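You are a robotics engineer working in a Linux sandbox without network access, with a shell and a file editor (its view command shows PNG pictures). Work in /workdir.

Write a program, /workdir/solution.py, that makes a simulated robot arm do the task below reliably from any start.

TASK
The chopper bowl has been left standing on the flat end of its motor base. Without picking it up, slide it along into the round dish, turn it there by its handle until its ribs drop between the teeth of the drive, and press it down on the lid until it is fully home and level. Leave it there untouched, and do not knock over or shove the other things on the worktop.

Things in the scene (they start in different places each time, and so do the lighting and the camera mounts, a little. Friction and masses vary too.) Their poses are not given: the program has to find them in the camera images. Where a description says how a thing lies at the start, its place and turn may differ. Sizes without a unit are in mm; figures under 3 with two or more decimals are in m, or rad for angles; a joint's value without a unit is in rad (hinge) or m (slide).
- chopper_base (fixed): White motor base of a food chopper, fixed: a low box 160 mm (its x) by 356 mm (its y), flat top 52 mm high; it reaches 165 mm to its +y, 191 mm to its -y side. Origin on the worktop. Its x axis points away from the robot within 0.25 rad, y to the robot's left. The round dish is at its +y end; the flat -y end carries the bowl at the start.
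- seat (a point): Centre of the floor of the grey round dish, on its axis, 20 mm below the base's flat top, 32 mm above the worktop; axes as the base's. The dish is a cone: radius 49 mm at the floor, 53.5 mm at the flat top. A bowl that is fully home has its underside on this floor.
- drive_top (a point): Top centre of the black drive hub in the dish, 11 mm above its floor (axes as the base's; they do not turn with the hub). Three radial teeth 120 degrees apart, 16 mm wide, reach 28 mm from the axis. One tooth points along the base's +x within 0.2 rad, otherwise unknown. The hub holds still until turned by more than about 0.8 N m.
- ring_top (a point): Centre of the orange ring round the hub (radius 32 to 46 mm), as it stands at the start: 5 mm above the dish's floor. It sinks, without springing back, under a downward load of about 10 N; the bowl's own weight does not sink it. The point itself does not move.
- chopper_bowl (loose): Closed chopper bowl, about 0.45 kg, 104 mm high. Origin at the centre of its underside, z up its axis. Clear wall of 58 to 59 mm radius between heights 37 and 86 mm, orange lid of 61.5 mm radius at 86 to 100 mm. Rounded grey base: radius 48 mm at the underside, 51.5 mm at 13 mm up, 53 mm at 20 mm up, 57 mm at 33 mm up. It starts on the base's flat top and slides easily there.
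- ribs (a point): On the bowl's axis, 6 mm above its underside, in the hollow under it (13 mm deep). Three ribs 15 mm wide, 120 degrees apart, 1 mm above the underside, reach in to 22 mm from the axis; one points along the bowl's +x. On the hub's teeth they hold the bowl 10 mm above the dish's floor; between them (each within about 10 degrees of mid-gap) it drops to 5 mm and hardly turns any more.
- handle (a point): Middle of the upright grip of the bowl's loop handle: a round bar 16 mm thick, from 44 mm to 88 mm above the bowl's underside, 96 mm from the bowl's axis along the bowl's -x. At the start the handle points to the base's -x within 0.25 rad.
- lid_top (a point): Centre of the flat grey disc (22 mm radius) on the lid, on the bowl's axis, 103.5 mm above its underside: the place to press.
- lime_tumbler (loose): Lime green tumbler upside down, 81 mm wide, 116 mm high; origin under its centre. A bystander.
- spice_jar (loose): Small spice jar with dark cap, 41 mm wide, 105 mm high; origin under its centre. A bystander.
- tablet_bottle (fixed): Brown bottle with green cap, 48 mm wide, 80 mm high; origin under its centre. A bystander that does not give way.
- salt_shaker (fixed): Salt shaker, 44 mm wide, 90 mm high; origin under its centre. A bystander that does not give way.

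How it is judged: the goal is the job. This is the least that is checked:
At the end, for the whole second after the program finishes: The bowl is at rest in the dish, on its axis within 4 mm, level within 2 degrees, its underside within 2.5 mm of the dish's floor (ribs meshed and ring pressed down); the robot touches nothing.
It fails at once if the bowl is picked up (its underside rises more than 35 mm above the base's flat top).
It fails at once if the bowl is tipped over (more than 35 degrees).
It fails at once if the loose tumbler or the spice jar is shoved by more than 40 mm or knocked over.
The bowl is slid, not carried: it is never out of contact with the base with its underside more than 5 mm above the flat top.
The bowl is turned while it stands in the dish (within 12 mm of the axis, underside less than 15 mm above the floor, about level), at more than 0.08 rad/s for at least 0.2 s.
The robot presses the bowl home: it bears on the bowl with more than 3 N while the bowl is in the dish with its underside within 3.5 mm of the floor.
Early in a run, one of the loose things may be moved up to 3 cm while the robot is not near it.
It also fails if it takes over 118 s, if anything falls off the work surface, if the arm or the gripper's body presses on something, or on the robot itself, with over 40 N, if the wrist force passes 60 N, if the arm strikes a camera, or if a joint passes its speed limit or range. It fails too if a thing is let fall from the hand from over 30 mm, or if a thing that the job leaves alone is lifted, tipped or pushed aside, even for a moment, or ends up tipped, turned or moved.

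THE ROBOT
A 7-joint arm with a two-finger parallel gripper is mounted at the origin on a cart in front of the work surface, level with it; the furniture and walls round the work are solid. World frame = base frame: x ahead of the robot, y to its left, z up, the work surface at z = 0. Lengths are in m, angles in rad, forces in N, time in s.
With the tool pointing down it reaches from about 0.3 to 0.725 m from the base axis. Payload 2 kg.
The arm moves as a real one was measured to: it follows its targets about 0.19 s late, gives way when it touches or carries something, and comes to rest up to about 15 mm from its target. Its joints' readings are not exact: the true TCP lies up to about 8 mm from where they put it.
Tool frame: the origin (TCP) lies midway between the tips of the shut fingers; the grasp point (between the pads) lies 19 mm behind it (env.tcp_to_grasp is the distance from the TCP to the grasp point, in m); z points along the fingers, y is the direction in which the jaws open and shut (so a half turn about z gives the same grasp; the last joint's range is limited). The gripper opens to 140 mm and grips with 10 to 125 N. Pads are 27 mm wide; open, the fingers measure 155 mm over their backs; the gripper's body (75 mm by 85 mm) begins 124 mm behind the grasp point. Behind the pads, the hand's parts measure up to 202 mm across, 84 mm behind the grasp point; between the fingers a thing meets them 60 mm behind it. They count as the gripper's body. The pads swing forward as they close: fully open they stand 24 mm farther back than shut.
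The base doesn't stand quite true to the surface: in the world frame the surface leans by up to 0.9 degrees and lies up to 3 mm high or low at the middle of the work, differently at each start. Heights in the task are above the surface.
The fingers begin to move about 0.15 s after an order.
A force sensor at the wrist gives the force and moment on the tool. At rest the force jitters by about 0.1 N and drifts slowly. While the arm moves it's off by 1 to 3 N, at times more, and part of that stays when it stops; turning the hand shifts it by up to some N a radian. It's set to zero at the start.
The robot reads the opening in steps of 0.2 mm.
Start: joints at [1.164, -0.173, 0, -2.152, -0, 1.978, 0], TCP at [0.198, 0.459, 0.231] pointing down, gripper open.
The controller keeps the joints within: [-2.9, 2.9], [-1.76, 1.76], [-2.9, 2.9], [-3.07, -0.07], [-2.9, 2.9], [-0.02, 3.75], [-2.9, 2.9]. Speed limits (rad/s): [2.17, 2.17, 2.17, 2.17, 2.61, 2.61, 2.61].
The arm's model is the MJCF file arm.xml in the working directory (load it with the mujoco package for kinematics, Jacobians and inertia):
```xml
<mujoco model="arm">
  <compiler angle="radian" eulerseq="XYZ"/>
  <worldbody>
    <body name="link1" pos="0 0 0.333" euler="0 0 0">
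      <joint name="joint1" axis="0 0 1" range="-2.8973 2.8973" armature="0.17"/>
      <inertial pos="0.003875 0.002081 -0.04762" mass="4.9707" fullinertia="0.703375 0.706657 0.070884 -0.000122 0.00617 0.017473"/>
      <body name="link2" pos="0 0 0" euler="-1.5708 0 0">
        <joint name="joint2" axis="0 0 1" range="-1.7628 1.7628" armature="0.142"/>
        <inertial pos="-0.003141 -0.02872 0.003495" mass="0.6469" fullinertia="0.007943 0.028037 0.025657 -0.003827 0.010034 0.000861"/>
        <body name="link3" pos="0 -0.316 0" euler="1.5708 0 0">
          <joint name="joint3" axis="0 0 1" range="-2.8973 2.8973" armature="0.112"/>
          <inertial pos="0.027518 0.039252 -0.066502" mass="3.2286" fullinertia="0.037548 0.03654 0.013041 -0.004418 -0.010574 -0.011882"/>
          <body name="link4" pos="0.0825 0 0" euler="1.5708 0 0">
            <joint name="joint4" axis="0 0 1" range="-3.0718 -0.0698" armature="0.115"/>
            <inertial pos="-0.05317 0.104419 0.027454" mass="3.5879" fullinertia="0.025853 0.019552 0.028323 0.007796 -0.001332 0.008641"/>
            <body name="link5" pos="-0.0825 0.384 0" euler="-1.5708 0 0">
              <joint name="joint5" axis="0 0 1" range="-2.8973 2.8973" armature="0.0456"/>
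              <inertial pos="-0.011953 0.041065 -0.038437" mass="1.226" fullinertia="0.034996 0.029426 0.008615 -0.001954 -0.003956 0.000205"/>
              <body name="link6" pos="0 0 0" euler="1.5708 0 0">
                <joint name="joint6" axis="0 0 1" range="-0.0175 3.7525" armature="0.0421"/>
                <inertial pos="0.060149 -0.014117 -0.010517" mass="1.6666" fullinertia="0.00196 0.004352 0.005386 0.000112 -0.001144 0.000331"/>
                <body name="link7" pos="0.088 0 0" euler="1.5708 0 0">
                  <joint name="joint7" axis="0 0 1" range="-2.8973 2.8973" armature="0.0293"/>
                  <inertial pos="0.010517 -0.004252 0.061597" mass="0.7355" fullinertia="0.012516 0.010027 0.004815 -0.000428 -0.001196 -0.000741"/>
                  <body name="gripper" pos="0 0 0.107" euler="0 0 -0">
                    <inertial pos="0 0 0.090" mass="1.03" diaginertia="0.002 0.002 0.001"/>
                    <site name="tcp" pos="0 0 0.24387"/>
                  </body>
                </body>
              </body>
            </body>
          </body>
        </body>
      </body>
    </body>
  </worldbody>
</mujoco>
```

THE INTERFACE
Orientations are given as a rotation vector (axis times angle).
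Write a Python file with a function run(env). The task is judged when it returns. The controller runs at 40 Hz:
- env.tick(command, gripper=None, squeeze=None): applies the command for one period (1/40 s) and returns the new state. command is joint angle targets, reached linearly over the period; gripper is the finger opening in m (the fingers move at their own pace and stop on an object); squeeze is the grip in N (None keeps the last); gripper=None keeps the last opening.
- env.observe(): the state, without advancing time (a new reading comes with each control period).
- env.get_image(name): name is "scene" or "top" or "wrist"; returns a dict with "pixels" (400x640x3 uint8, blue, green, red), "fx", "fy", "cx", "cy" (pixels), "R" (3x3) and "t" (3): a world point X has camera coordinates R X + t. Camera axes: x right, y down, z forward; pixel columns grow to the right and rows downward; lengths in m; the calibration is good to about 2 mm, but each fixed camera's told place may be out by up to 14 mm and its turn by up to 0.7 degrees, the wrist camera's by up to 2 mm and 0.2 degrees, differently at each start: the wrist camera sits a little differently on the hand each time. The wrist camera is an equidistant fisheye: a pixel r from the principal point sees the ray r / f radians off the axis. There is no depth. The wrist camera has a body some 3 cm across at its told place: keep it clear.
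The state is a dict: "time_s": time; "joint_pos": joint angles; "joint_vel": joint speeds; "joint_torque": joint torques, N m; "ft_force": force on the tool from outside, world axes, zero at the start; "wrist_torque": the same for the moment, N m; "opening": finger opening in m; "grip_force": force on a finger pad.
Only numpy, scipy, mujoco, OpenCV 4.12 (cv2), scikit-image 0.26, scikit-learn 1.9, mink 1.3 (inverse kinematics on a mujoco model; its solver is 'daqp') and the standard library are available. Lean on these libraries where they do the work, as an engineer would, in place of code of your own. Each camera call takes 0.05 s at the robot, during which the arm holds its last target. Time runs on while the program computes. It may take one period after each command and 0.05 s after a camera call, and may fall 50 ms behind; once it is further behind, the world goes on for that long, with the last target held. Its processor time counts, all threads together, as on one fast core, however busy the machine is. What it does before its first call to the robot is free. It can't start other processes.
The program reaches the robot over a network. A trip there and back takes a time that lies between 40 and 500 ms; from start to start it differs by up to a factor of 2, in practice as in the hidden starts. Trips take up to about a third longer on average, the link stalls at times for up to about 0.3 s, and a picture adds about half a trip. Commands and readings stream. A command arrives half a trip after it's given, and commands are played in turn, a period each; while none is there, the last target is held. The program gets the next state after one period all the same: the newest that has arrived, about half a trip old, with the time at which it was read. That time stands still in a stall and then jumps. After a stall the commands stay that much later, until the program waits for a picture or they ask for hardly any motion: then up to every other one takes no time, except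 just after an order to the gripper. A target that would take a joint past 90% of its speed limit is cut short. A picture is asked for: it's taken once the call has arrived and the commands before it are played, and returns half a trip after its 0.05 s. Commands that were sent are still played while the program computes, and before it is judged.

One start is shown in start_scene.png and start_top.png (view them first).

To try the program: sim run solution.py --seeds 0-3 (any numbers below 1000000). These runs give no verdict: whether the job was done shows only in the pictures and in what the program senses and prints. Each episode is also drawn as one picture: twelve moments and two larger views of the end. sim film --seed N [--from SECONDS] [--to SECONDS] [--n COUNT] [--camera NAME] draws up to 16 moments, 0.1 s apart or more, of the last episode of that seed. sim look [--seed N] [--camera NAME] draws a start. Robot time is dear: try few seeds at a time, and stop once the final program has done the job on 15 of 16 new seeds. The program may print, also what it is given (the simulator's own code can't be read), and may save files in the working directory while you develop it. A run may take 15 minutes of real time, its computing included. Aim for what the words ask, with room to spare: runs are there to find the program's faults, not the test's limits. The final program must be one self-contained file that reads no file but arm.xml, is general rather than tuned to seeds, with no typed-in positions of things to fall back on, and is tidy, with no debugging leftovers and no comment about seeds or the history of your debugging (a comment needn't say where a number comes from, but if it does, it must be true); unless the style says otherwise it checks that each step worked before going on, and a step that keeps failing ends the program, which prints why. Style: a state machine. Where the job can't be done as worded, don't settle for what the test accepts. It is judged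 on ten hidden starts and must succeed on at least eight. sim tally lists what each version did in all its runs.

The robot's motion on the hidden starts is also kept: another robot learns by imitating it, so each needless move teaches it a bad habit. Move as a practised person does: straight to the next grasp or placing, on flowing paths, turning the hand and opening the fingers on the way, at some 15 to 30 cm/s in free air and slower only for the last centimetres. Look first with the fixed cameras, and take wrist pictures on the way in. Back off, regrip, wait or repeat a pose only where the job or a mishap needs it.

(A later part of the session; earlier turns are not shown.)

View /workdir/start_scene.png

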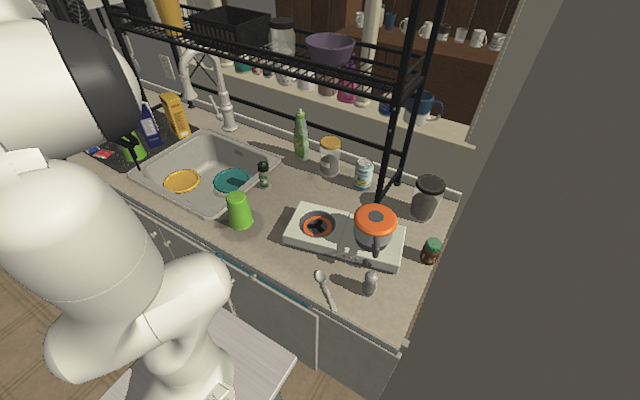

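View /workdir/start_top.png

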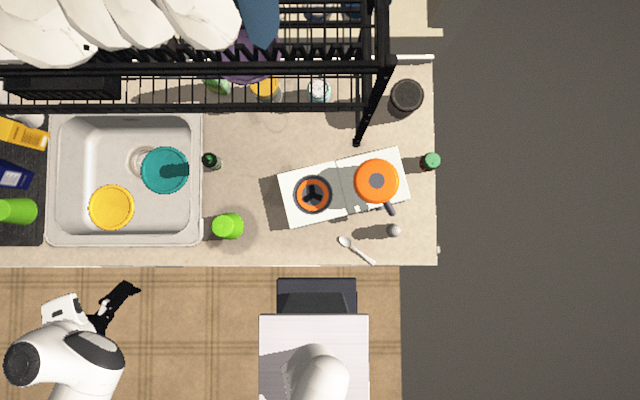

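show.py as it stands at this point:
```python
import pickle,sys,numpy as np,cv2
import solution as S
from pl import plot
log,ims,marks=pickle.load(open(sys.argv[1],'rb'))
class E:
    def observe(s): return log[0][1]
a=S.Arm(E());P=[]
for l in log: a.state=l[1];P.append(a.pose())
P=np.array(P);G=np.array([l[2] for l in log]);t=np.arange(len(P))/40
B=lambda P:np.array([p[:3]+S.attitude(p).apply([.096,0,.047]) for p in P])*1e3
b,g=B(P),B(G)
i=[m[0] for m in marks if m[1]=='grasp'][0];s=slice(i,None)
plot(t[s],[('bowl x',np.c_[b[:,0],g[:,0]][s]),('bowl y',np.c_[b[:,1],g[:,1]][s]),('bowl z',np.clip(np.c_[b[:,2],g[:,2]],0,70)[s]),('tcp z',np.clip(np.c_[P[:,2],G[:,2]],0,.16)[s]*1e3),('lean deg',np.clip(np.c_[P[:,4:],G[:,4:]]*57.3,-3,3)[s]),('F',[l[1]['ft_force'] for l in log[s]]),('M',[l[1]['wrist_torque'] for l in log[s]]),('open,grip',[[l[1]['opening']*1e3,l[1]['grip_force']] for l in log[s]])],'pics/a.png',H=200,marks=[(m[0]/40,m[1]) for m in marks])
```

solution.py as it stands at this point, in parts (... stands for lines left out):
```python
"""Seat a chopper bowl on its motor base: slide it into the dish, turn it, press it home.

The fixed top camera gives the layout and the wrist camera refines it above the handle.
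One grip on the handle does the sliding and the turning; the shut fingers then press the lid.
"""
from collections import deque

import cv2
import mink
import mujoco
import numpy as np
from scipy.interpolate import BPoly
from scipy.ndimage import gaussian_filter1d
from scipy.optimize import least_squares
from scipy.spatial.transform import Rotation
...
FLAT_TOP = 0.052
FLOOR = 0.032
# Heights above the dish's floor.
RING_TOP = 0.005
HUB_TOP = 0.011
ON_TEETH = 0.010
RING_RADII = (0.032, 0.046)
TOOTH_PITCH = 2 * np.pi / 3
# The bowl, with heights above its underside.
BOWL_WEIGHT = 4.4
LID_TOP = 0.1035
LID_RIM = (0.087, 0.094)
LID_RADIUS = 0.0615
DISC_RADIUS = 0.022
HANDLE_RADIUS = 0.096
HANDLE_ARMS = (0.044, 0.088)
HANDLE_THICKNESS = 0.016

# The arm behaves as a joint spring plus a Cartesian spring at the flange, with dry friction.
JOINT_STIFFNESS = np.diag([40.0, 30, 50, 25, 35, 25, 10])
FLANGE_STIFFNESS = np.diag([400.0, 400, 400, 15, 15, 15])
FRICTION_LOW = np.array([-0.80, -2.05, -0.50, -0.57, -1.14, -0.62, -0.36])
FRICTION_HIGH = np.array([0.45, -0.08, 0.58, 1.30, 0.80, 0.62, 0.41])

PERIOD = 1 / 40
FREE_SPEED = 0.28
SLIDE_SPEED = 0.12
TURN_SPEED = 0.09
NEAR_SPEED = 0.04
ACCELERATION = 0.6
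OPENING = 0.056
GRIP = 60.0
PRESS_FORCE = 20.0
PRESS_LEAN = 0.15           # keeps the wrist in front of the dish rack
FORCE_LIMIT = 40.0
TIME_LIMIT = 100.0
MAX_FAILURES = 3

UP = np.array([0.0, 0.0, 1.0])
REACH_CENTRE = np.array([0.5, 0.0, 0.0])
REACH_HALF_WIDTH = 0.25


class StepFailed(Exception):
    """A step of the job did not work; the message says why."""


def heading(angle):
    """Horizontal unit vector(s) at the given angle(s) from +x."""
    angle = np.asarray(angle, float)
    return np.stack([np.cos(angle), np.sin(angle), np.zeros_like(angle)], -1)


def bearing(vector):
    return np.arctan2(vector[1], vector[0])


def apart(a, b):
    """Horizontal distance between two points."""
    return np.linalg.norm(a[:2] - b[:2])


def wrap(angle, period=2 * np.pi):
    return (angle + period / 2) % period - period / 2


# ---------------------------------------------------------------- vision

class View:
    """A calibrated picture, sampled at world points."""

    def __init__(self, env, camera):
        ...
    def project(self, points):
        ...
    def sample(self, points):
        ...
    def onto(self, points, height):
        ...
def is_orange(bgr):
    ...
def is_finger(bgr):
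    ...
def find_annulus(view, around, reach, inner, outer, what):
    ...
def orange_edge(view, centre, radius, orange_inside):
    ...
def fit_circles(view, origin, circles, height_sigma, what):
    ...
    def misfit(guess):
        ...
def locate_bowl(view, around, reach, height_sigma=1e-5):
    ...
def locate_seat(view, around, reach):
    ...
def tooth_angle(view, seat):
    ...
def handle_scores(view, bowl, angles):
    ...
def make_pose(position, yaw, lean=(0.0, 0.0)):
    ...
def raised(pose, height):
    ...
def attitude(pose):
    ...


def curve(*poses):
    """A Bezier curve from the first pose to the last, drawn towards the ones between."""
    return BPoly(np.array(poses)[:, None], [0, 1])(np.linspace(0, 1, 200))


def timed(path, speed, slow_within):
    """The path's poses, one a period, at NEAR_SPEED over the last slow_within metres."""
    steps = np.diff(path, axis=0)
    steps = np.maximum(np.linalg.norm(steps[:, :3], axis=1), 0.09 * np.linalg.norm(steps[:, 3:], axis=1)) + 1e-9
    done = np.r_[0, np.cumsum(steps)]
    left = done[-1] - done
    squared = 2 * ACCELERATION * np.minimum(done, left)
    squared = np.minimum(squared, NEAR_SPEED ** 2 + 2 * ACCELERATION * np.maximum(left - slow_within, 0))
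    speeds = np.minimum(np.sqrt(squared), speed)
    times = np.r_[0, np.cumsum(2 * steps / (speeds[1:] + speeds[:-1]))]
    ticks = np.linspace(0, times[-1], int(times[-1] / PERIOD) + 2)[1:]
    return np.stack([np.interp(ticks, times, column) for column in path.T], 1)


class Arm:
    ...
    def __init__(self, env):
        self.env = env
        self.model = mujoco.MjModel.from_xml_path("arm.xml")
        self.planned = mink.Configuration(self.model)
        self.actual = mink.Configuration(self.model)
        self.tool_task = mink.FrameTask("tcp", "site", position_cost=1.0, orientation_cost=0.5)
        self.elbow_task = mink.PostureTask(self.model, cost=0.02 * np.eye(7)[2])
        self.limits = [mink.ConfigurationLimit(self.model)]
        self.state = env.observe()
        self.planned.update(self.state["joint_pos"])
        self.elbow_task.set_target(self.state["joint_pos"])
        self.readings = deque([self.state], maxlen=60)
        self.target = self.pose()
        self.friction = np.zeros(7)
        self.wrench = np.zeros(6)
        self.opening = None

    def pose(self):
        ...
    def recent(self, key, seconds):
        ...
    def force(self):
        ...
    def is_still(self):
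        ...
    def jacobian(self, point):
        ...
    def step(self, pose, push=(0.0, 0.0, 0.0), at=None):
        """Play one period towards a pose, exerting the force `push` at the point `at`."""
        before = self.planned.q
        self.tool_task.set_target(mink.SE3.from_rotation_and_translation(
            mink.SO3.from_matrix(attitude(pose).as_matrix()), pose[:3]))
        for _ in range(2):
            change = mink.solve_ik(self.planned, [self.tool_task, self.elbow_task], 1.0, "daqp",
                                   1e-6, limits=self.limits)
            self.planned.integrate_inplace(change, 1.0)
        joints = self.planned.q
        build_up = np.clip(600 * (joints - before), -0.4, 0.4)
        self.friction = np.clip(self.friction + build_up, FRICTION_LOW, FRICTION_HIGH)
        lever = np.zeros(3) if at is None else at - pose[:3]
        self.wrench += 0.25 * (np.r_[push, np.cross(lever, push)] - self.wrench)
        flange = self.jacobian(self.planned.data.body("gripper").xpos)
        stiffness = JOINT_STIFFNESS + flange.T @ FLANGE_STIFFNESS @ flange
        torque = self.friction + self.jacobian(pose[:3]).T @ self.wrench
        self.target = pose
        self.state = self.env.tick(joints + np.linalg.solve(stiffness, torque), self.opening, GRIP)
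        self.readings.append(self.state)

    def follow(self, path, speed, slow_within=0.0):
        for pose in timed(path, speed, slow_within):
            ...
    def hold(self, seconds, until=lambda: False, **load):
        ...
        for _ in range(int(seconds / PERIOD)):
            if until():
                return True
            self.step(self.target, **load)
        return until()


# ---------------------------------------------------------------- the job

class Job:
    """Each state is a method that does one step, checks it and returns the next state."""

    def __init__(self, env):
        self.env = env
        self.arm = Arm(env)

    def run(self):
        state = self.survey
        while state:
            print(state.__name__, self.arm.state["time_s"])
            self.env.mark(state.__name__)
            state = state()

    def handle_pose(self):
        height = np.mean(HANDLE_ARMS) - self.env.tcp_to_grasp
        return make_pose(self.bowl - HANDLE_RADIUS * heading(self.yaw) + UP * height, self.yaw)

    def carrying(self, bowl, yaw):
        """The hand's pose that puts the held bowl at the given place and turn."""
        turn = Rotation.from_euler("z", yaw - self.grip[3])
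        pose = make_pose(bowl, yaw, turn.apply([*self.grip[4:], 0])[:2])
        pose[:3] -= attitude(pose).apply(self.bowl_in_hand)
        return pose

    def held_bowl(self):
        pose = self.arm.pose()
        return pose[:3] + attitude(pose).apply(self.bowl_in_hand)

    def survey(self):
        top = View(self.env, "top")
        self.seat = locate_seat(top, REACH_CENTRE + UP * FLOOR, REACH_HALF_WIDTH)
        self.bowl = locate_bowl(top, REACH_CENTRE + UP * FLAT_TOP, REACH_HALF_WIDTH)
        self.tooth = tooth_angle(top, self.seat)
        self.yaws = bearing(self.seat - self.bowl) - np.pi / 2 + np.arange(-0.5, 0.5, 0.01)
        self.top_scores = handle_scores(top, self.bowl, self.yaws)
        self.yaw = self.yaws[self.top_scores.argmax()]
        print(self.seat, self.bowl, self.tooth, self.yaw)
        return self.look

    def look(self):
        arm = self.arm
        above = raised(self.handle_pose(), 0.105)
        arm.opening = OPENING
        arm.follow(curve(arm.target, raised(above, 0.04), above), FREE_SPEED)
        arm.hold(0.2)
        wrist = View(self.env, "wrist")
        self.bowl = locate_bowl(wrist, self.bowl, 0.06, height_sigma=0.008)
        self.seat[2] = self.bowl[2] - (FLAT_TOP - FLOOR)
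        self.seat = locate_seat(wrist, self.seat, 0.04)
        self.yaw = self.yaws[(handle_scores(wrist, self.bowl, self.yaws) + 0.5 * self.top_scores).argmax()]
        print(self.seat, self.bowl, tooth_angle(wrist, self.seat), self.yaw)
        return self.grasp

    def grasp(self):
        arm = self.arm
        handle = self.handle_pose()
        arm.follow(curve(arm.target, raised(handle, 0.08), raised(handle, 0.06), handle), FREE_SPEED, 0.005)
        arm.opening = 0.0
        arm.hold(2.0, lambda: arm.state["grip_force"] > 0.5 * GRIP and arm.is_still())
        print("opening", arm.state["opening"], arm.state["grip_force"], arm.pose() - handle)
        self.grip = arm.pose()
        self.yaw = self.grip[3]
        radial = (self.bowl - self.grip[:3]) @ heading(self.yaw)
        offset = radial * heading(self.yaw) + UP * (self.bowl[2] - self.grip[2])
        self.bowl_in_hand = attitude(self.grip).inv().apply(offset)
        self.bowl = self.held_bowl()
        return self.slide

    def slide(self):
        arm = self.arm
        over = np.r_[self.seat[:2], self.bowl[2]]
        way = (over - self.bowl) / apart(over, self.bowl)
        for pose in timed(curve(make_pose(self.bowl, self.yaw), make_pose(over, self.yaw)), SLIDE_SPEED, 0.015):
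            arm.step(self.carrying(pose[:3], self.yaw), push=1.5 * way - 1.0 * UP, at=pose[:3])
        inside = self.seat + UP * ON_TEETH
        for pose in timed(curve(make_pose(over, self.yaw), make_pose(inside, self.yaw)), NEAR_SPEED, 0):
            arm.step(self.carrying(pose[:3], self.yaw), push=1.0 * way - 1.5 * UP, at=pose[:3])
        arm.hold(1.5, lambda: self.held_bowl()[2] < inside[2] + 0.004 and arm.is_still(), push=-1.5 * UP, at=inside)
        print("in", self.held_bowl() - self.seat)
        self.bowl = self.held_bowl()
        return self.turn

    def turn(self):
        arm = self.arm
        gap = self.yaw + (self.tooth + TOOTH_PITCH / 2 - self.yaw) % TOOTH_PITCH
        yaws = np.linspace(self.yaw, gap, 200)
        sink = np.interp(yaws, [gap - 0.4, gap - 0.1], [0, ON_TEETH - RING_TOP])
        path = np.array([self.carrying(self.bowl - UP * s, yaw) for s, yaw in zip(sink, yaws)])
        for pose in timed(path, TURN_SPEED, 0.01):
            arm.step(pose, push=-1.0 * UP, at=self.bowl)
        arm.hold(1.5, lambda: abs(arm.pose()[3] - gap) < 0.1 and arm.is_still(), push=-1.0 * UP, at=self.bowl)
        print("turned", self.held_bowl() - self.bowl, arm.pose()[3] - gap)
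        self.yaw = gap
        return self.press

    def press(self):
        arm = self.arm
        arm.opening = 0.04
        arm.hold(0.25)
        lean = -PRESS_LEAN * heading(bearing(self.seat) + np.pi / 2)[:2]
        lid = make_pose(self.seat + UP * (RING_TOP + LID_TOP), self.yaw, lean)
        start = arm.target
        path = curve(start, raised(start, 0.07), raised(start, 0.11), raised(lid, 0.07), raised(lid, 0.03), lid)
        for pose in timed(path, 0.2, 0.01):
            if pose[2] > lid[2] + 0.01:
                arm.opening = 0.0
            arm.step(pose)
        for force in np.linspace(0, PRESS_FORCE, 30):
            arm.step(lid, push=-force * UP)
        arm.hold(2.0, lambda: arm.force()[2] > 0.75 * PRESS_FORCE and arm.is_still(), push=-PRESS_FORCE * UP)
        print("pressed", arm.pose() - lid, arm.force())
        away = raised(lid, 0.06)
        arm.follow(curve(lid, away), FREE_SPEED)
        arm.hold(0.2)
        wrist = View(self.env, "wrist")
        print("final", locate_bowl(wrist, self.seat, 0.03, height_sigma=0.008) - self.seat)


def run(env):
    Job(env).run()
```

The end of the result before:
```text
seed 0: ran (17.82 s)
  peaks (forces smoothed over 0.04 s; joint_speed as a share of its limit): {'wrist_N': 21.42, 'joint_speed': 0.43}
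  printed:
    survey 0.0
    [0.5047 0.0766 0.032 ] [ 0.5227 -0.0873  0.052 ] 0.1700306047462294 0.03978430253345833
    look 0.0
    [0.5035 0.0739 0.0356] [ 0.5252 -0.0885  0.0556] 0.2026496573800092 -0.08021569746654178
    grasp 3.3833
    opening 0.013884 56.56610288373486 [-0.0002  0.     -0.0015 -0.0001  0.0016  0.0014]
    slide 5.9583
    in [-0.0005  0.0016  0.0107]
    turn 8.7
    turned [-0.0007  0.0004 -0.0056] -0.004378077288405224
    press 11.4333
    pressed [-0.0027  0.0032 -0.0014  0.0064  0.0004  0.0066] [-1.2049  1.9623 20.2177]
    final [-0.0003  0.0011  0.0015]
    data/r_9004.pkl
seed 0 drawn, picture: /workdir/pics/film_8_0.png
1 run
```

```bash
cd /workdir; python show.py data/r_9004.pkl
```

View /workdir/pics/a.png

View /workdir/pics/film_8_0.png

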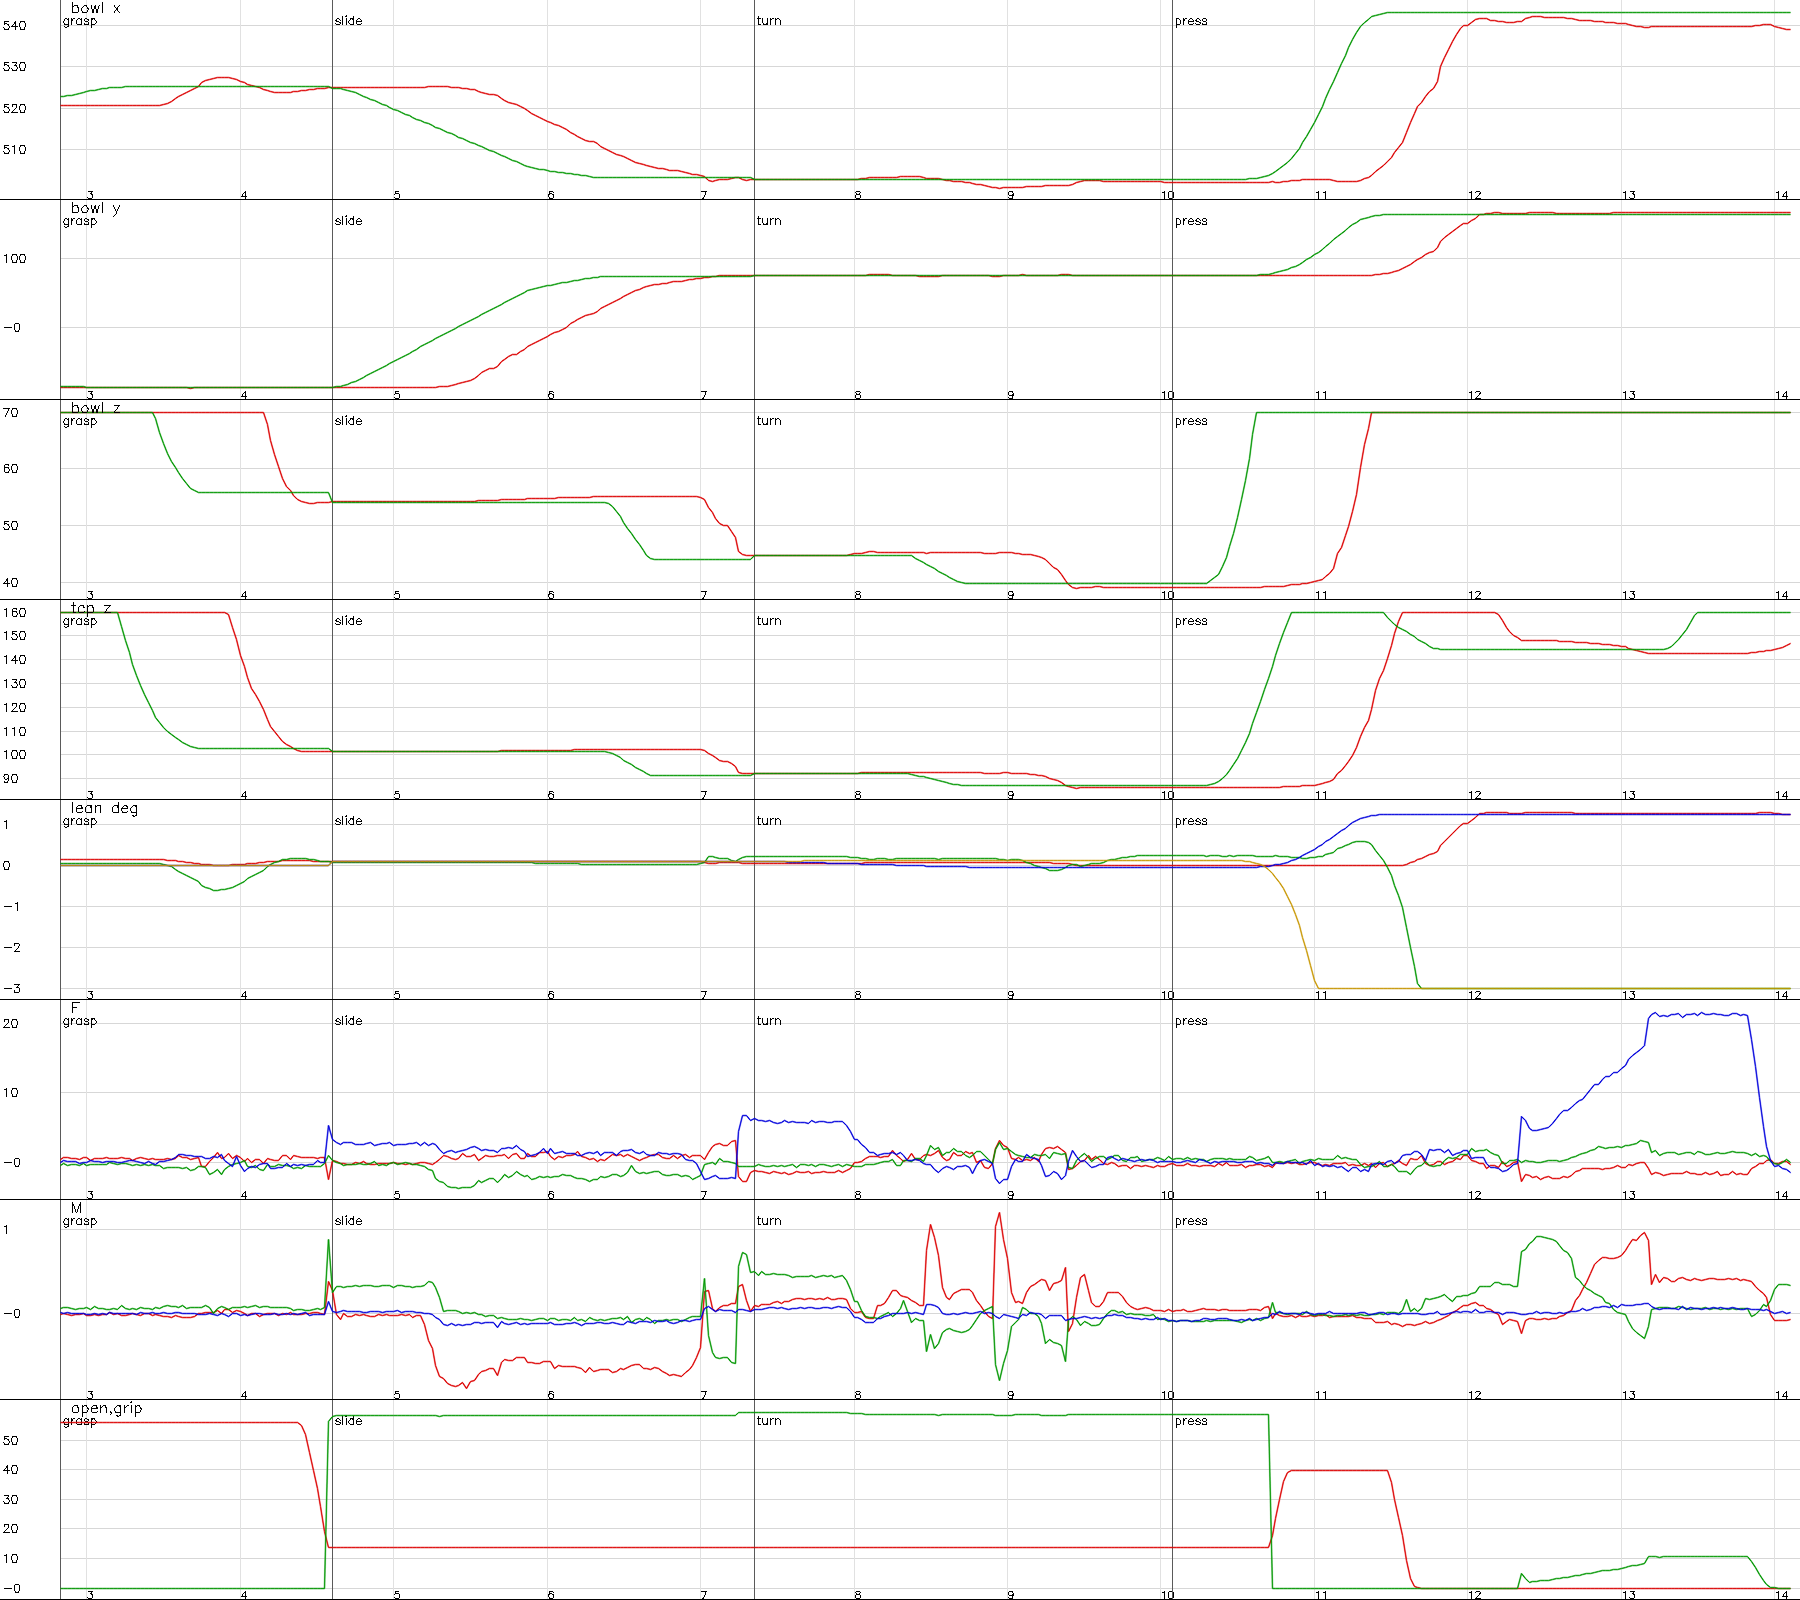

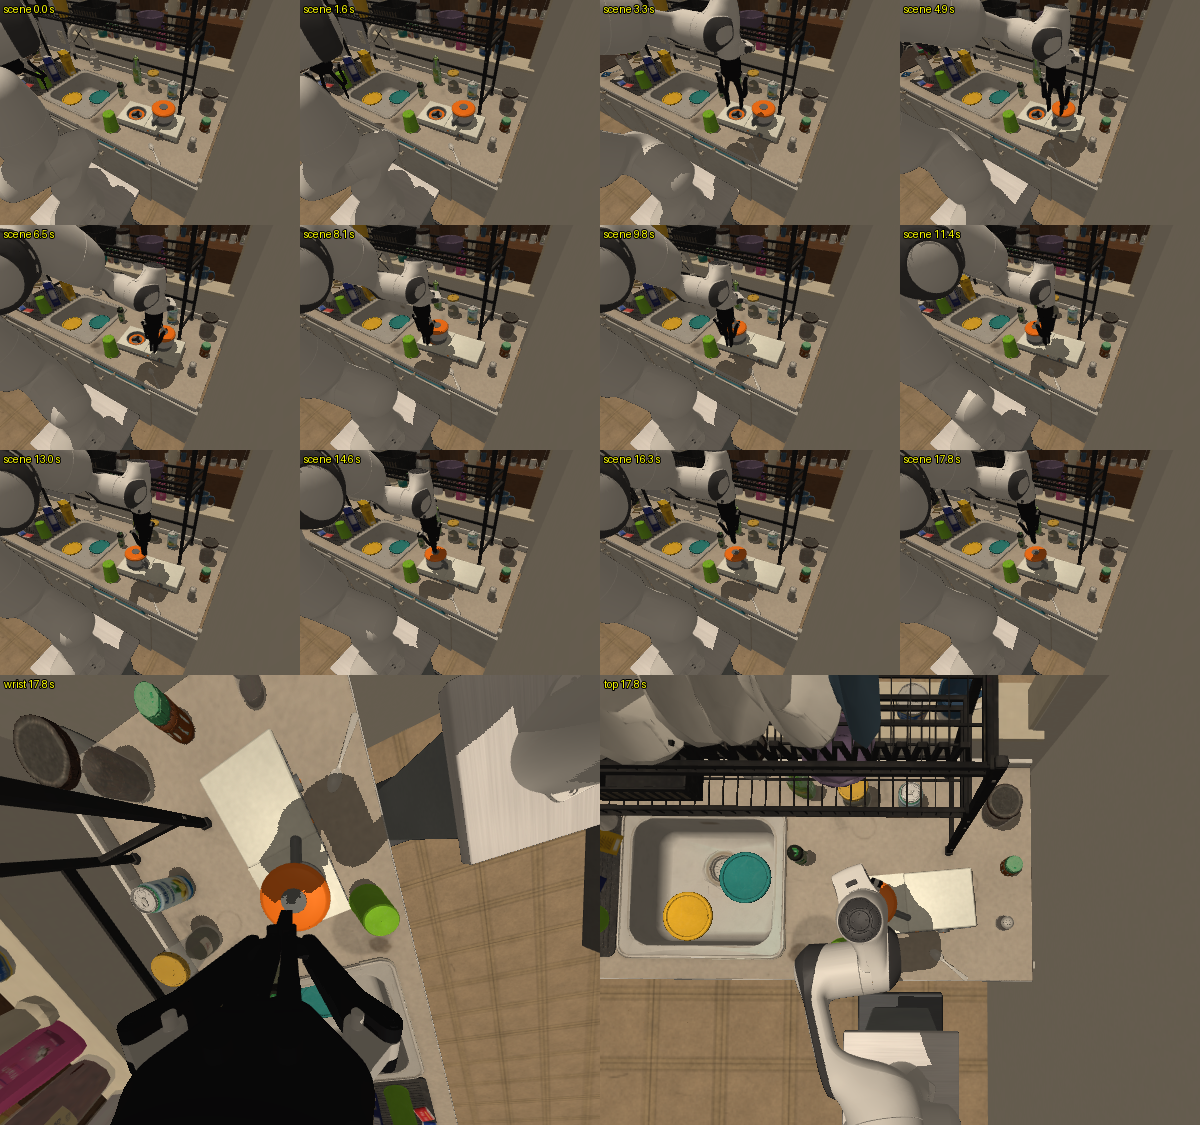

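```bash
cd /workdir; python - <<'E'
s=open('solution.py').read()
a=s.index('# ---------------------------------------------------------------- the job')
s=s[:a]+'''# ---------------------------------------------------------------- the job

class Job:
    """The state machine: each state does one step, checks it and returns the next state.

    A failed step leads through back_off to a fresh look, which decides where to go on.
    """

    def __init__(self, env):
        self.env = env
        self.arm = Arm(env)
        self.failures = Counter()
        self.seat = None            # centre of the dish's floor
        self.bowl = None            # centre of the bowl's underside
        self.yaw = None             # direction of the bowl's +x, away from the handle
        self.tooth = None           # direction of one tooth of the hub
        self.yaws = None            # the directions in which to look for the handle...
        self.yaw_prior = None       # ...and how well each fitted the top picture
        self.grip = None            # the hand's pose when it took hold
        self.bowl_in_hand = None

    def run(self):
        state = self.survey
        while state:
            try:
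                state = state()
            except StepFailed as reason:
                name = state.__name__
                self.failures[name] += 1
                print(f"{name} failed: {reason}")
                if state != self.survey:
                    self.back_off()
                    state = self.look
                if self.failures[name] >= MAX_FAILURES or self.arm.state["time_s"] > TIME_LIMIT:
                    print(f"Giving up: {name} did not work ({reason}).")
                    return
        print("The bowl is home.")

    # States

    def survey(self):
        """Find the dish, its teeth, the bowl and its handle from above."""
        top = View(self.env, "top")
        self.seat = locate_seat(top, REACH_CENTRE + UP * FLOOR, REACH_HALF_WIDTH)
        self.bowl = locate_bowl(top, REACH_CENTRE + UP * FLAT_TOP, REACH_HALF_WIDTH)
        self.tooth = tooth_angle(top, self.seat)
        self.yaws = bearing(self.seat - self.bowl) - np.pi / 2 + YAW_SEARCH
        self.yaw_prior = handle_scores(top, self.bowl, self.yaws)
        self.yaw = self.yaws[self.yaw_prior.argmax()]
        return self.look

    def look(self):
        """Go above the handle and measure the bowl and the dish with the wrist camera."""
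        arm = self.arm
        above = raised(self.handle_pose(), LOOK_HEIGHT)
        arm.opening = OPENING
        arm.follow(curve(arm.target, raised(above, 0.04), above), FREE_SPEED)
        arm.hold(0.15)
        wrist = View(self.env, "wrist")
        self.bowl = locate_bowl(wrist, self.bowl, 0.06, height_sigma=0.008)
        if apart(self.bowl, self.seat) > 2 * LID_RADIUS:
            self.seat[2] = self.bowl[2] - (FLAT_TOP - FLOOR)
            self.seat = locate_seat(wrist, self.seat, 0.04)
        scores = handle_scores(wrist, self.bowl, self.yaws)
        self.yaw = self.yaws[(scores + 0.5 * self.yaw_prior).argmax()]
        meshed = self.bowl[2] - self.seat[2] < (ON_TEETH + RING_TOP) / 2
        return self.press if meshed and self.is_in_dish(self.bowl) else self.grasp

    def grasp(self):
        """Come down round the handle and grip it."""
        arm = self.arm
        handle = self.handle_pose()
        arm.follow(curve(arm.target, raised(handle, 0.08), raised(handle, 0.06), handle), FREE_SPEED, 0.005)
        arm.opening = 0.0
        gripped = arm.hold(2.5, lambda: arm.state["grip_force"] > GRIP / 2 and arm.is_still())
        if not gripped or abs(arm.state["opening"] - HANDLE_THICKNESS) > 0.006:
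            raise StepFailed(f"the fingers are {1000 * arm.state['opening']:.0f} mm apart, not on the handle")
        # The pads square the bowl up to the hand; only its distance and height stay as seen.
        self.grip = arm.pose()
        self.yaw = self.grip[3]
        offset = self.bowl - self.grip[:3]
        offset = (offset @ heading(self.yaw)) * heading(self.yaw) + offset[2] * UP
        self.bowl_in_hand = attitude(self.grip).inv().apply(offset)
        in_dish = self.is_in_dish(self.bowl)
        self.bowl = self.held_bowl()
        return self.turn if in_dish else self.slide

    def slide(self):
        """Slide the bowl along the flat top and let it down onto the teeth."""
        arm = self.arm
        start = make_pose(self.bowl, self.yaw)
        # The handle trails a little, away from whatever stands beyond the dish.
        self.yaw = max(self.yaw, self.tooth + TRAIL)
        over = make_pose(np.r_[self.seat[:2], self.bowl[2]], self.yaw)
        inside = make_pose(self.seat + UP * ON_TEETH, self.yaw)
        drag = SLIDE_DRAG * heading(bearing(over - start))
        self.steer(timed(curve(start, over), SLIDE_SPEED, 0.012), drag)
        self.steer(timed(curve(over, inside), NEAR_SPEED), drag / 2)

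        def dropped():
            return self.is_in_dish(self.held_bowl())

        if not self.bear_down(1.8, dropped):
            print("The bowl rests on the rim; circling it in.")
            turns = np.linspace(0, 4 * np.pi, 200)
            spiral = np.tile(inside, (len(turns), 1))
            spiral[:, :3] += np.minimum(0.0015 * turns, 0.012)[:, None] * heading(turns)
            self.steer(timed(spiral, NEAR_SPEED / 2), until=dropped)
        if not self.bear_down(1.2, lambda: dropped() and arm.is_still()):
            raise StepFailed("the bowl did not drop into the dish")
        self.bowl = self.held_bowl()
        self.seat = self.bowl - UP * ON_TEETH
        return self.turn

    def turn(self):
        """Turn the bowl anticlockwise about the dish's axis until its ribs drop between the teeth."""
        arm = self.arm
        gap = self.tooth + TOOTH_PITCH / 2
        on_teeth = self.bowl[2]
        start = make_pose(self.bowl, self.yaw)
        meshed = make_pose(self.bowl - UP * (ON_TEETH - RING_TOP), gap)
        self.steer(timed(curve(start, make_pose(self.bowl, gap - 0.3), meshed), TURN_SPEED, 0.01))

        def dropped():
            return on_teeth - self.held_bowl()[2] > 0.003

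        if not self.bear_down(1.8, dropped):
            print("The ribs are still on the teeth; turning to and fro.")
            sweep = np.tile(meshed, (200, 1))
            sweep[:, 3] += 0.35 * np.sin(np.linspace(0, 2 * np.pi, len(sweep)))
            self.steer(timed(sweep, NEAR_SPEED / 2), until=dropped)
            if not self.bear_down(1.0, dropped):
                raise StepFailed("the ribs did not drop between the teeth")
        self.yaw = arm.target[3]
        arm.opening = RELEASE_OPENING
        arm.hold(0.1)
        return self.press

    def press(self):
        """Go over to the lid, shutting the fingers on the way, and press it down."""
        arm = self.arm
        lean = -PRESS_LEAN * heading(bearing(self.seat) + np.pi / 2)[:2]
        height = RING_TOP + LID_TOP + PAD_WIDTH / 2 * np.sin(PRESS_LEAN)
        lid = make_pose(self.seat + UP * height, self.yaw, lean)
        rise = [raised(arm.target, max(0.0, lid[2] + h - arm.target[2])) for h in (0.01, 0.05)]
        for pose in timed(curve(arm.target, *rise, raised(lid, 0.06), raised(lid, 0.03), lid), HOP_SPEED, 0.012):
            if pose[2] > lid[2] + 0.01:
                arm.opening = 0.0
            arm.step(pose)
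        force = PRESS_FORCE + 4.0 * self.failures["verify"]
        for share in np.linspace(0, 1, 24):
            arm.step(lid, push=-share * force * UP)
        if not arm.hold(2.5, lambda: arm.force()[2] > 0.8 * force and arm.is_still(), push=-force * UP):
            raise StepFailed(f"the lid pushes back with only {arm.force()[2]:.0f} N")
        return self.verify

    def verify(self):
        """Lift the hand away and measure where the bowl stands."""
        arm = self.arm
        away = arm.target.copy()
        away[:3] -= 0.07 * attitude(away).apply(UP)
        arm.follow(curve(arm.target, raised(arm.target, 0.03), away), HOP_SPEED)
        arm.hold(0.2)
        self.bowl = locate_bowl(View(self.env, "wrist"), self.seat, 0.03, height_sigma=0.008)
        height = self.bowl[2] - self.seat[2]
        if height > HOME_TOLERANCE or not self.is_in_dish(self.bowl):
            raise StepFailed(f"the bowl stands {1000 * height:.1f} mm above the dish's floor")
        return None

    def back_off(self):
        """Let go and rise clear of the bowl."""
        arm = self.arm
        if self.bowl_in_hand is not None:
            self.bowl = self.held_bowl() if arm.state["opening"] > 0.005 and arm.opening == 0 else self.bowl
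            self.yaws, self.yaw_prior = self.yaw + YAW_SEARCH, 0.0
            self.bowl_in_hand = None
        arm.guarded = False
        arm.opening = OPENING
        arm.hold(0.3)
        clear = max(0.02, self.handle_pose()[2] + LOOK_HEIGHT - arm.target[2])
        arm.follow(curve(arm.target, raised(arm.target, clear)), HOP_SPEED)
        arm.hold(1.0, lambda: np.linalg.norm(arm.force()) < FORCE_LIMIT / 4)
        arm.guarded = True

    # The bowl and the hand

    def handle_pose(self):
        height = np.mean(HANDLE_ARMS) - self.env.tcp_to_grasp
        return make_pose(self.bowl - HANDLE_RADIUS * heading(self.yaw) + UP * height, self.yaw)

    def held_bowl(self):
        """Where the hand's pose puts the underside of the bowl that it holds."""
        pose = self.arm.pose()
        return pose[:3] + attitude(pose).apply(self.bowl_in_hand)

    def is_in_dish(self, bowl):
        return apart(bowl, self.seat) < 0.015 and bowl[2] - self.seat[2] < ON_TEETH + 0.005

    def steer(self, bowl_poses, drag=0.0, until=lambda: False):
        """Take the held bowl through the given poses, keeping it down on the base."""
        for bowl in bowl_poses:
            if until():
                return
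            swing = Rotation.from_euler("z", bowl[3] - self.grip[3])
            hand = make_pose(bowl[:3], bowl[3], swing.apply([*self.grip[4:], 0])[:2])
            hand[:3] -= attitude(hand).apply(self.bowl_in_hand)
            self.arm.step(hand, push=drag - KEEP_DOWN * UP, at=bowl[:3])

    def bear_down(self, seconds, until):
        return self.arm.hold(seconds, until, push=-KEEP_DOWN * UP, at=self.held_bowl())


def run(env):
    Job(env).run()
'''
a=s.index('PERIOD = 1 / 40');b=s.index('UP = np')
s=s[:a]+'''PERIOD = 1 / 40
FREE_SPEED = 0.28
HOP_SPEED = 0.20
SLIDE_SPEED = 0.14
TURN_SPEED = 0.09
NEAR_SPEED = 0.04
ACCELERATION = 0.6

PAD_WIDTH = 0.027
OPENING = 0.056
RELEASE_OPENING = 0.040
GRIP = 60.0
LOOK_HEIGHT = 0.105         # of the wrist picture, above the grasp
YAW_SEARCH = np.arange(-0.5, 0.5, 0.01)
TRAIL = 0.2                 # the ribs land this far round from the middle of the teeth
SLIDE_DRAG = 1.5
KEEP_DOWN = 1.0             # too light to sink the ring
PRESS_FORCE = 20.0
PRESS_LEAN = 0.22           # keeps the wrist in front of the dish rack
HOME_TOLERANCE = 0.003
FORCE_LIMIT = 38.0
TIME_LIMIT = 85.0           # no new attempt is begun after this
MAX_FAILURES = 3

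'''+s[b:]
s=s.replace("import deque","import Counter, deque").replace("BOWL_WEIGHT = 4.4\n","")
s=s.replace('''def wrap(angle, period=2 * np.pi):
    return (angle + period / 2) % period - period / 2


''','')
s=s.replace("def timed(path, speed, slow_within):","def timed(path, speed, slow_within=0.0):")
s=s.replace("        self.opening = None\n","        self.opening = None\n        self.guarded = True\n")
s=s.replace('''        self.readings.append(self.state)
''','''        self.readings.append(self.state)
        if self.guarded and np.linalg.norm(self.force()) > FORCE_LIMIT:
            raise StepFailed("the hand met too much force")
''')
s=s.replace('''        if self.bowl_in_hand is not None:
            self.bowl = self.held_bowl() if arm.state["opening"] > 0.005 and arm.opening == 0 else self.bowl
            self.yaws, self.yaw_prior = self.yaw + YAW_SEARCH, 0.0
            self.bowl_in_hand = None
''','''        if self.bowl_in_hand is not None:
            self.bowl, self.yaw = self.held_bowl(), arm.pose()[3]
            self.bowl_in_hand = None
        self.yaws, self.yaw_prior = self.yaw + YAW_SEARCH, 0.0
''')
s=s.replace('''        self.yaw = arm.target[3]
        arm.opening = REL''','''        self.bowl, self.yaw = self.held_bowl(), arm.target[3]
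        self.bowl_in_hand = None
        arm.opening = REL''')
open('solution.py','w').write(s)
E
cat >> wrap.py <<'E'
import functools as _f
def _w(name):
    f=getattr(Job,name)
    @_f.wraps(f)
    def g(s):
        s.env.mark(name)
        try: return f(s)
        finally:
            a=s.arm
            print('  %-7s t=%.1f'%(name,a.state['time_s']),'seat',np.round(s.seat*1e3,1),'bowl-seat',np.round((s.bowl-s.seat)*1e3,1),'yaw %.2f tooth %.2f'%(s.yaw,s.tooth),'err',np.round((a.pose()-a.target)[:3]*1e3,1) if name in('grasp','press') else '', 'F %.1f'%a.force()[2])
            if name=='look': _inject(s)
    setattr(Job,name,g)
def _inject(s): pass
for _n in 'survey look grasp slide turn press verify back_off'.split(): _w(_n)
E
cat solution.py wrap.py > dev.py; sim run dev.py --seeds 1-5
```

```text
seed 1: ran (19.18 s)
  peaks (forces smoothed over 0.04 s; joint_speed as a share of its limit): {'wrist_N': 21.11, 'joint_speed': 0.44}
  printed:
      survey  t=0.0 seat [495.3 141.4  32. ] bowl-seat [  35.  -170.3   20. ] yaw 0.16 tooth 0.24 err  F 0.0
      look    t=3.0 seat [512.5 123.   30.5] bowl-seat [  38.2 -171.1   20. ] yaw 0.19 tooth 0.24 err  F 0.2
      grasp   t=5.3 seat [512.5 123.   30.5] bowl-seat [  38.4 -172.2   20. ] yaw 0.19 tooth 0.24 err [ 0.4 -1.1 -1.7] F 0.6
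    The bowl rests on the rim; circling it in.
      slide   t=12.2 seat [514.3 129.6  31.3] bowl-seat [ 0.  0. 10.] yaw 0.44 tooth 0.24 err  F 0.4
      turn    t=13.6 seat [514.3 129.6  31.3] bowl-seat [-2.4  0.2  6.4] yaw 1.29 tooth 0.24 err  F -2.1
      press   t=16.3 seat [514.3 129.6  31.3] bowl-seat [-2.4  0.2  6.4] yaw 1.29 tooth 0.24 err [-3.5  2.6 -2.8] F 20.1
      verify  t=17.2 seat [514.3 129.6  31.3] bowl-seat [ 0.2 -4.3  1.4] yaw 1.29 tooth 0.24 err  F -1.1
    The bowl is home.
    data/r_8596.pkl
seed 2: ran (15.97 s)
  peaks (forces smoothed over 0.04 s; joint_speed as a share of its limit): {'wrist_N': 20.84, 'joint_speed': 0.44}
  printed:
      survey  t=0.0 seat [566.2  56.8  32. ] bowl-seat [ -31.7 -161.2   20. ] yaw -0.44 tooth -0.32 err  F 0.0
      look    t=3.2 seat [563.4  51.3  30.8] bowl-seat [ -29.7 -161.4   20. ] yaw -0.42 tooth -0.32 err  F 0.2
      grasp   t=5.7 seat [563.4  51.3  30.8] bowl-seat [ -29.7 -161.4   20. ] yaw -0.42 tooth -0.32 err [-0.1  0.  -1.2] F 1.0
      slide   t=8.4 seat [562.2  52.6  32.2] bowl-seat [ 0.  0. 10.] yaw -0.12 tooth -0.32 err  F 3.4
      turn    t=9.9 seat [562.2  52.6  32.2] bowl-seat [-0.4  1.2  6.9] yaw 0.73 tooth -0.32 err  F -1.5
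      press   t=12.8 seat [562.2  52.6  32.2] bowl-seat [-0.4  1.2  6.9] yaw 0.73 tooth -0.32 err [-1.7  2.1 -2.6] F 20.1
      verify  t=13.7 seat [562.2  52.6  32.2] bowl-seat [-1.   0.2  1. ] yaw 0.73 tooth -0.32 err  F -1.3
    The bowl is home.
    data/r_12692.pkl
seed 3: ran (15.32 s)
  peaks (forces smoothed over 0.04 s; joint_speed as a share of its limit): {'wrist_N': 18.97, 'joint_speed': 0.45}
  printed:
      survey  t=0.0 seat [552.6  54.7  32. ] bowl-seat [ -36.1 -171.8   20. ] yaw -0.17 tooth -0.06 err  F 0.0
      look    t=3.2 seat [558.5  65.1  32.5] bowl-seat [ -35.9 -173.2   20. ] yaw -0.15 tooth -0.06 err  F -0.2
      grasp   t=5.5 seat [558.5  65.1  32.5] bowl-seat [ -36.  -173.3   20. ] yaw -0.15 tooth -0.06 err [-0.2 -0.1 -1.6] F 0.4
      slide   t=8.1 seat [556.3  66.3  33.5] bowl-seat [ 0.  0. 10.] yaw 0.14 tooth -0.06 err  F 3.7
      turn    t=9.6 seat [556.3  66.3  33.5] bowl-seat [-2.1 -0.5  7. ] yaw 0.99 tooth -0.06 err  F 0.9
      press   t=12.3 seat [556.3  66.3  33.5] bowl-seat [-2.1 -0.5  7. ] yaw 0.99 tooth -0.06 err [-1.4  2.4 -5.8] F 18.2
      verify  t=13.2 seat [556.3  66.3  33.5] bowl-seat [ 0.8 -0.8 -0. ] yaw 0.99 tooth -0.06 err  F -1.4
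    The bowl is home.
    data/r_6708.pkl
seed 4: ran (33.07 s)
  peaks (forces smoothed over 0.04 s; joint_speed as a share of its limit): {'wrist_N': 29.16, 'joint_speed': 0.44}
  printed:
      survey  t=0.0 seat [559.2 105.3  32. ] bowl-seat [ -21.  -166.3   20. ] yaw 0.13 tooth -0.06 err  F 0.0
      look    t=3.2 seat [574.9 102.2  31.8] bowl-seat [ -16.  -169.7   20. ] yaw 0.15 tooth -0.06 err  F 0.4
      grasp   t=5.8 seat [574.9 102.2  31.8] bowl-seat [ -16.  -169.8   20. ] yaw 0.15 tooth -0.06 err [ 0.4 -0.  -1.9] F 0.5
    The bowl rests on the rim; circling it in.
      slide   t=12.6 seat [579.1 106.6  30.5] bowl-seat [ 0.  0. 10.] yaw 0.15 tooth -0.06 err  F 0.7
      turn    t=14.2 seat [579.1 106.6  30.5] bowl-seat [-3.6 -1.3  6.2] yaw 0.99 tooth -0.06 err  F -1.6
      press   t=16.9 seat [579.1 106.6  30.5] bowl-seat [-3.6 -1.3  6.2] yaw 0.99 tooth -0.06 err [-2.1  2.8  1. ] F 19.5
      verify  t=17.8 seat [579.1 106.6  30.5] bowl-seat [-2.1 -4.7  3.1] yaw 0.99 tooth -0.06 err  F -1.1
    verify failed: the bowl stands 3.1 mm above the dish's floor
      back_off t=19.3 seat [579.1 106.6  30.5] bowl-seat [-2.1 -4.7  3.1] yaw 0.99 tooth -0.06 err  F -0.1
      look    t=20.2 seat [579.1 106.6  30.5] bowl-seat [-2.5 -2.6  0.5] yaw 0.99 tooth -0.06 err  F 0.6
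      press   t=23.4 seat [579.1 106.6  30.5] bowl-seat [-2.5 -2.6  0.5] yaw 0.99 tooth -0.06 err [-1.6  1.1  0.9] F 19.6
      verify  t=24.3 seat [579.1 106.6  30.5] bowl-seat [-2.2 -4.6  3. ] yaw 0.99 tooth -0.06 err  F -1.5
    verify failed: the bowl stands 3.0 mm above the dish's floor
      back_off t=25.7 seat [579.1 106.6  30.5] bowl-seat [-2.2 -4.6  3. ] yaw 0.99 tooth -0.06 err  F -0.1
      look    t=26.7 seat [579.1 106.6  30.5] bowl-seat [-2.5 -2.7  0.4] yaw 0.99 tooth -0.06 err  F 0.1
      press   t=29.9 seat [579.1 106.6  30.5] bowl-seat [-2.5 -2.7  0.4] yaw 0.99 tooth -0.06 err [-1.9  1.2  0.6] F 23.0
      verify  t=30.8 seat [579.1 106.6  30.5] bowl-seat [-2.2 -4.6  3. ] yaw 0.99 tooth -0.06 err  F -1.0
    The bowl is home.
    data/r_7222.pkl
seed 5: ran (14.77 s)
  peaks (forces smoothed over 0.04 s; joint_speed as a share of its limit): {'wrist_N': 21.66, 'joint_speed': 0.44}
  printed:
      survey  t=0.0 seat [489.4 118.5  32. ] bowl-seat [  29.6 -150.5   20. ] yaw 0.08 tooth 0.32 err  F 0.0
      look    t=3.0 seat [494.3 119.3  30.1] bowl-seat [  33.1 -152.2   20. ] yaw 0.09 tooth 0.32 err  F 0.3
      grasp   t=5.2 seat [494.3 119.3  30.1] bowl-seat [  33.2 -153.4   20. ] yaw 0.09 tooth 0.32 err [-0.2 -1.2 -1.5] F 0.9
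      slide   t=7.6 seat [493.  120.2  31.4] bowl-seat [ 0.  0. 10.] yaw 0.52 tooth 0.32 err  F 4.4
      turn    t=9.1 seat [493.  120.2  31.4] bowl-seat [-1.1 -0.6  6.6] yaw 1.36 tooth 0.32 err  F 0.1
      press   t=11.8 seat [493.  120.2  31.4] bowl-seat [-1.1 -0.6  6.6] yaw 1.36 tooth 0.32 err [-2.8  2.9 -2.1] F 21.4
      verify  t=12.7 seat [493.  120.2  31.4] bowl-seat [ 2.1 -3.4  1.3] yaw 1.36 tooth 0.32 err  F -1.2
    The bowl is home.
    data/r_3751.pkl
seed 1 drawn, picture: /workdir/pics/film_13_1.png
seed 2 drawn, picture: /workdir/pics/film_13_2.png
seed 3 drawn, picture: /workdir/pics/film_13_3.png
seed 4 drawn, picture: /workdir/pics/film_13_4.png
seed 5 drawn, picture: /workdir/pics/film_13_5.png
5 run
```

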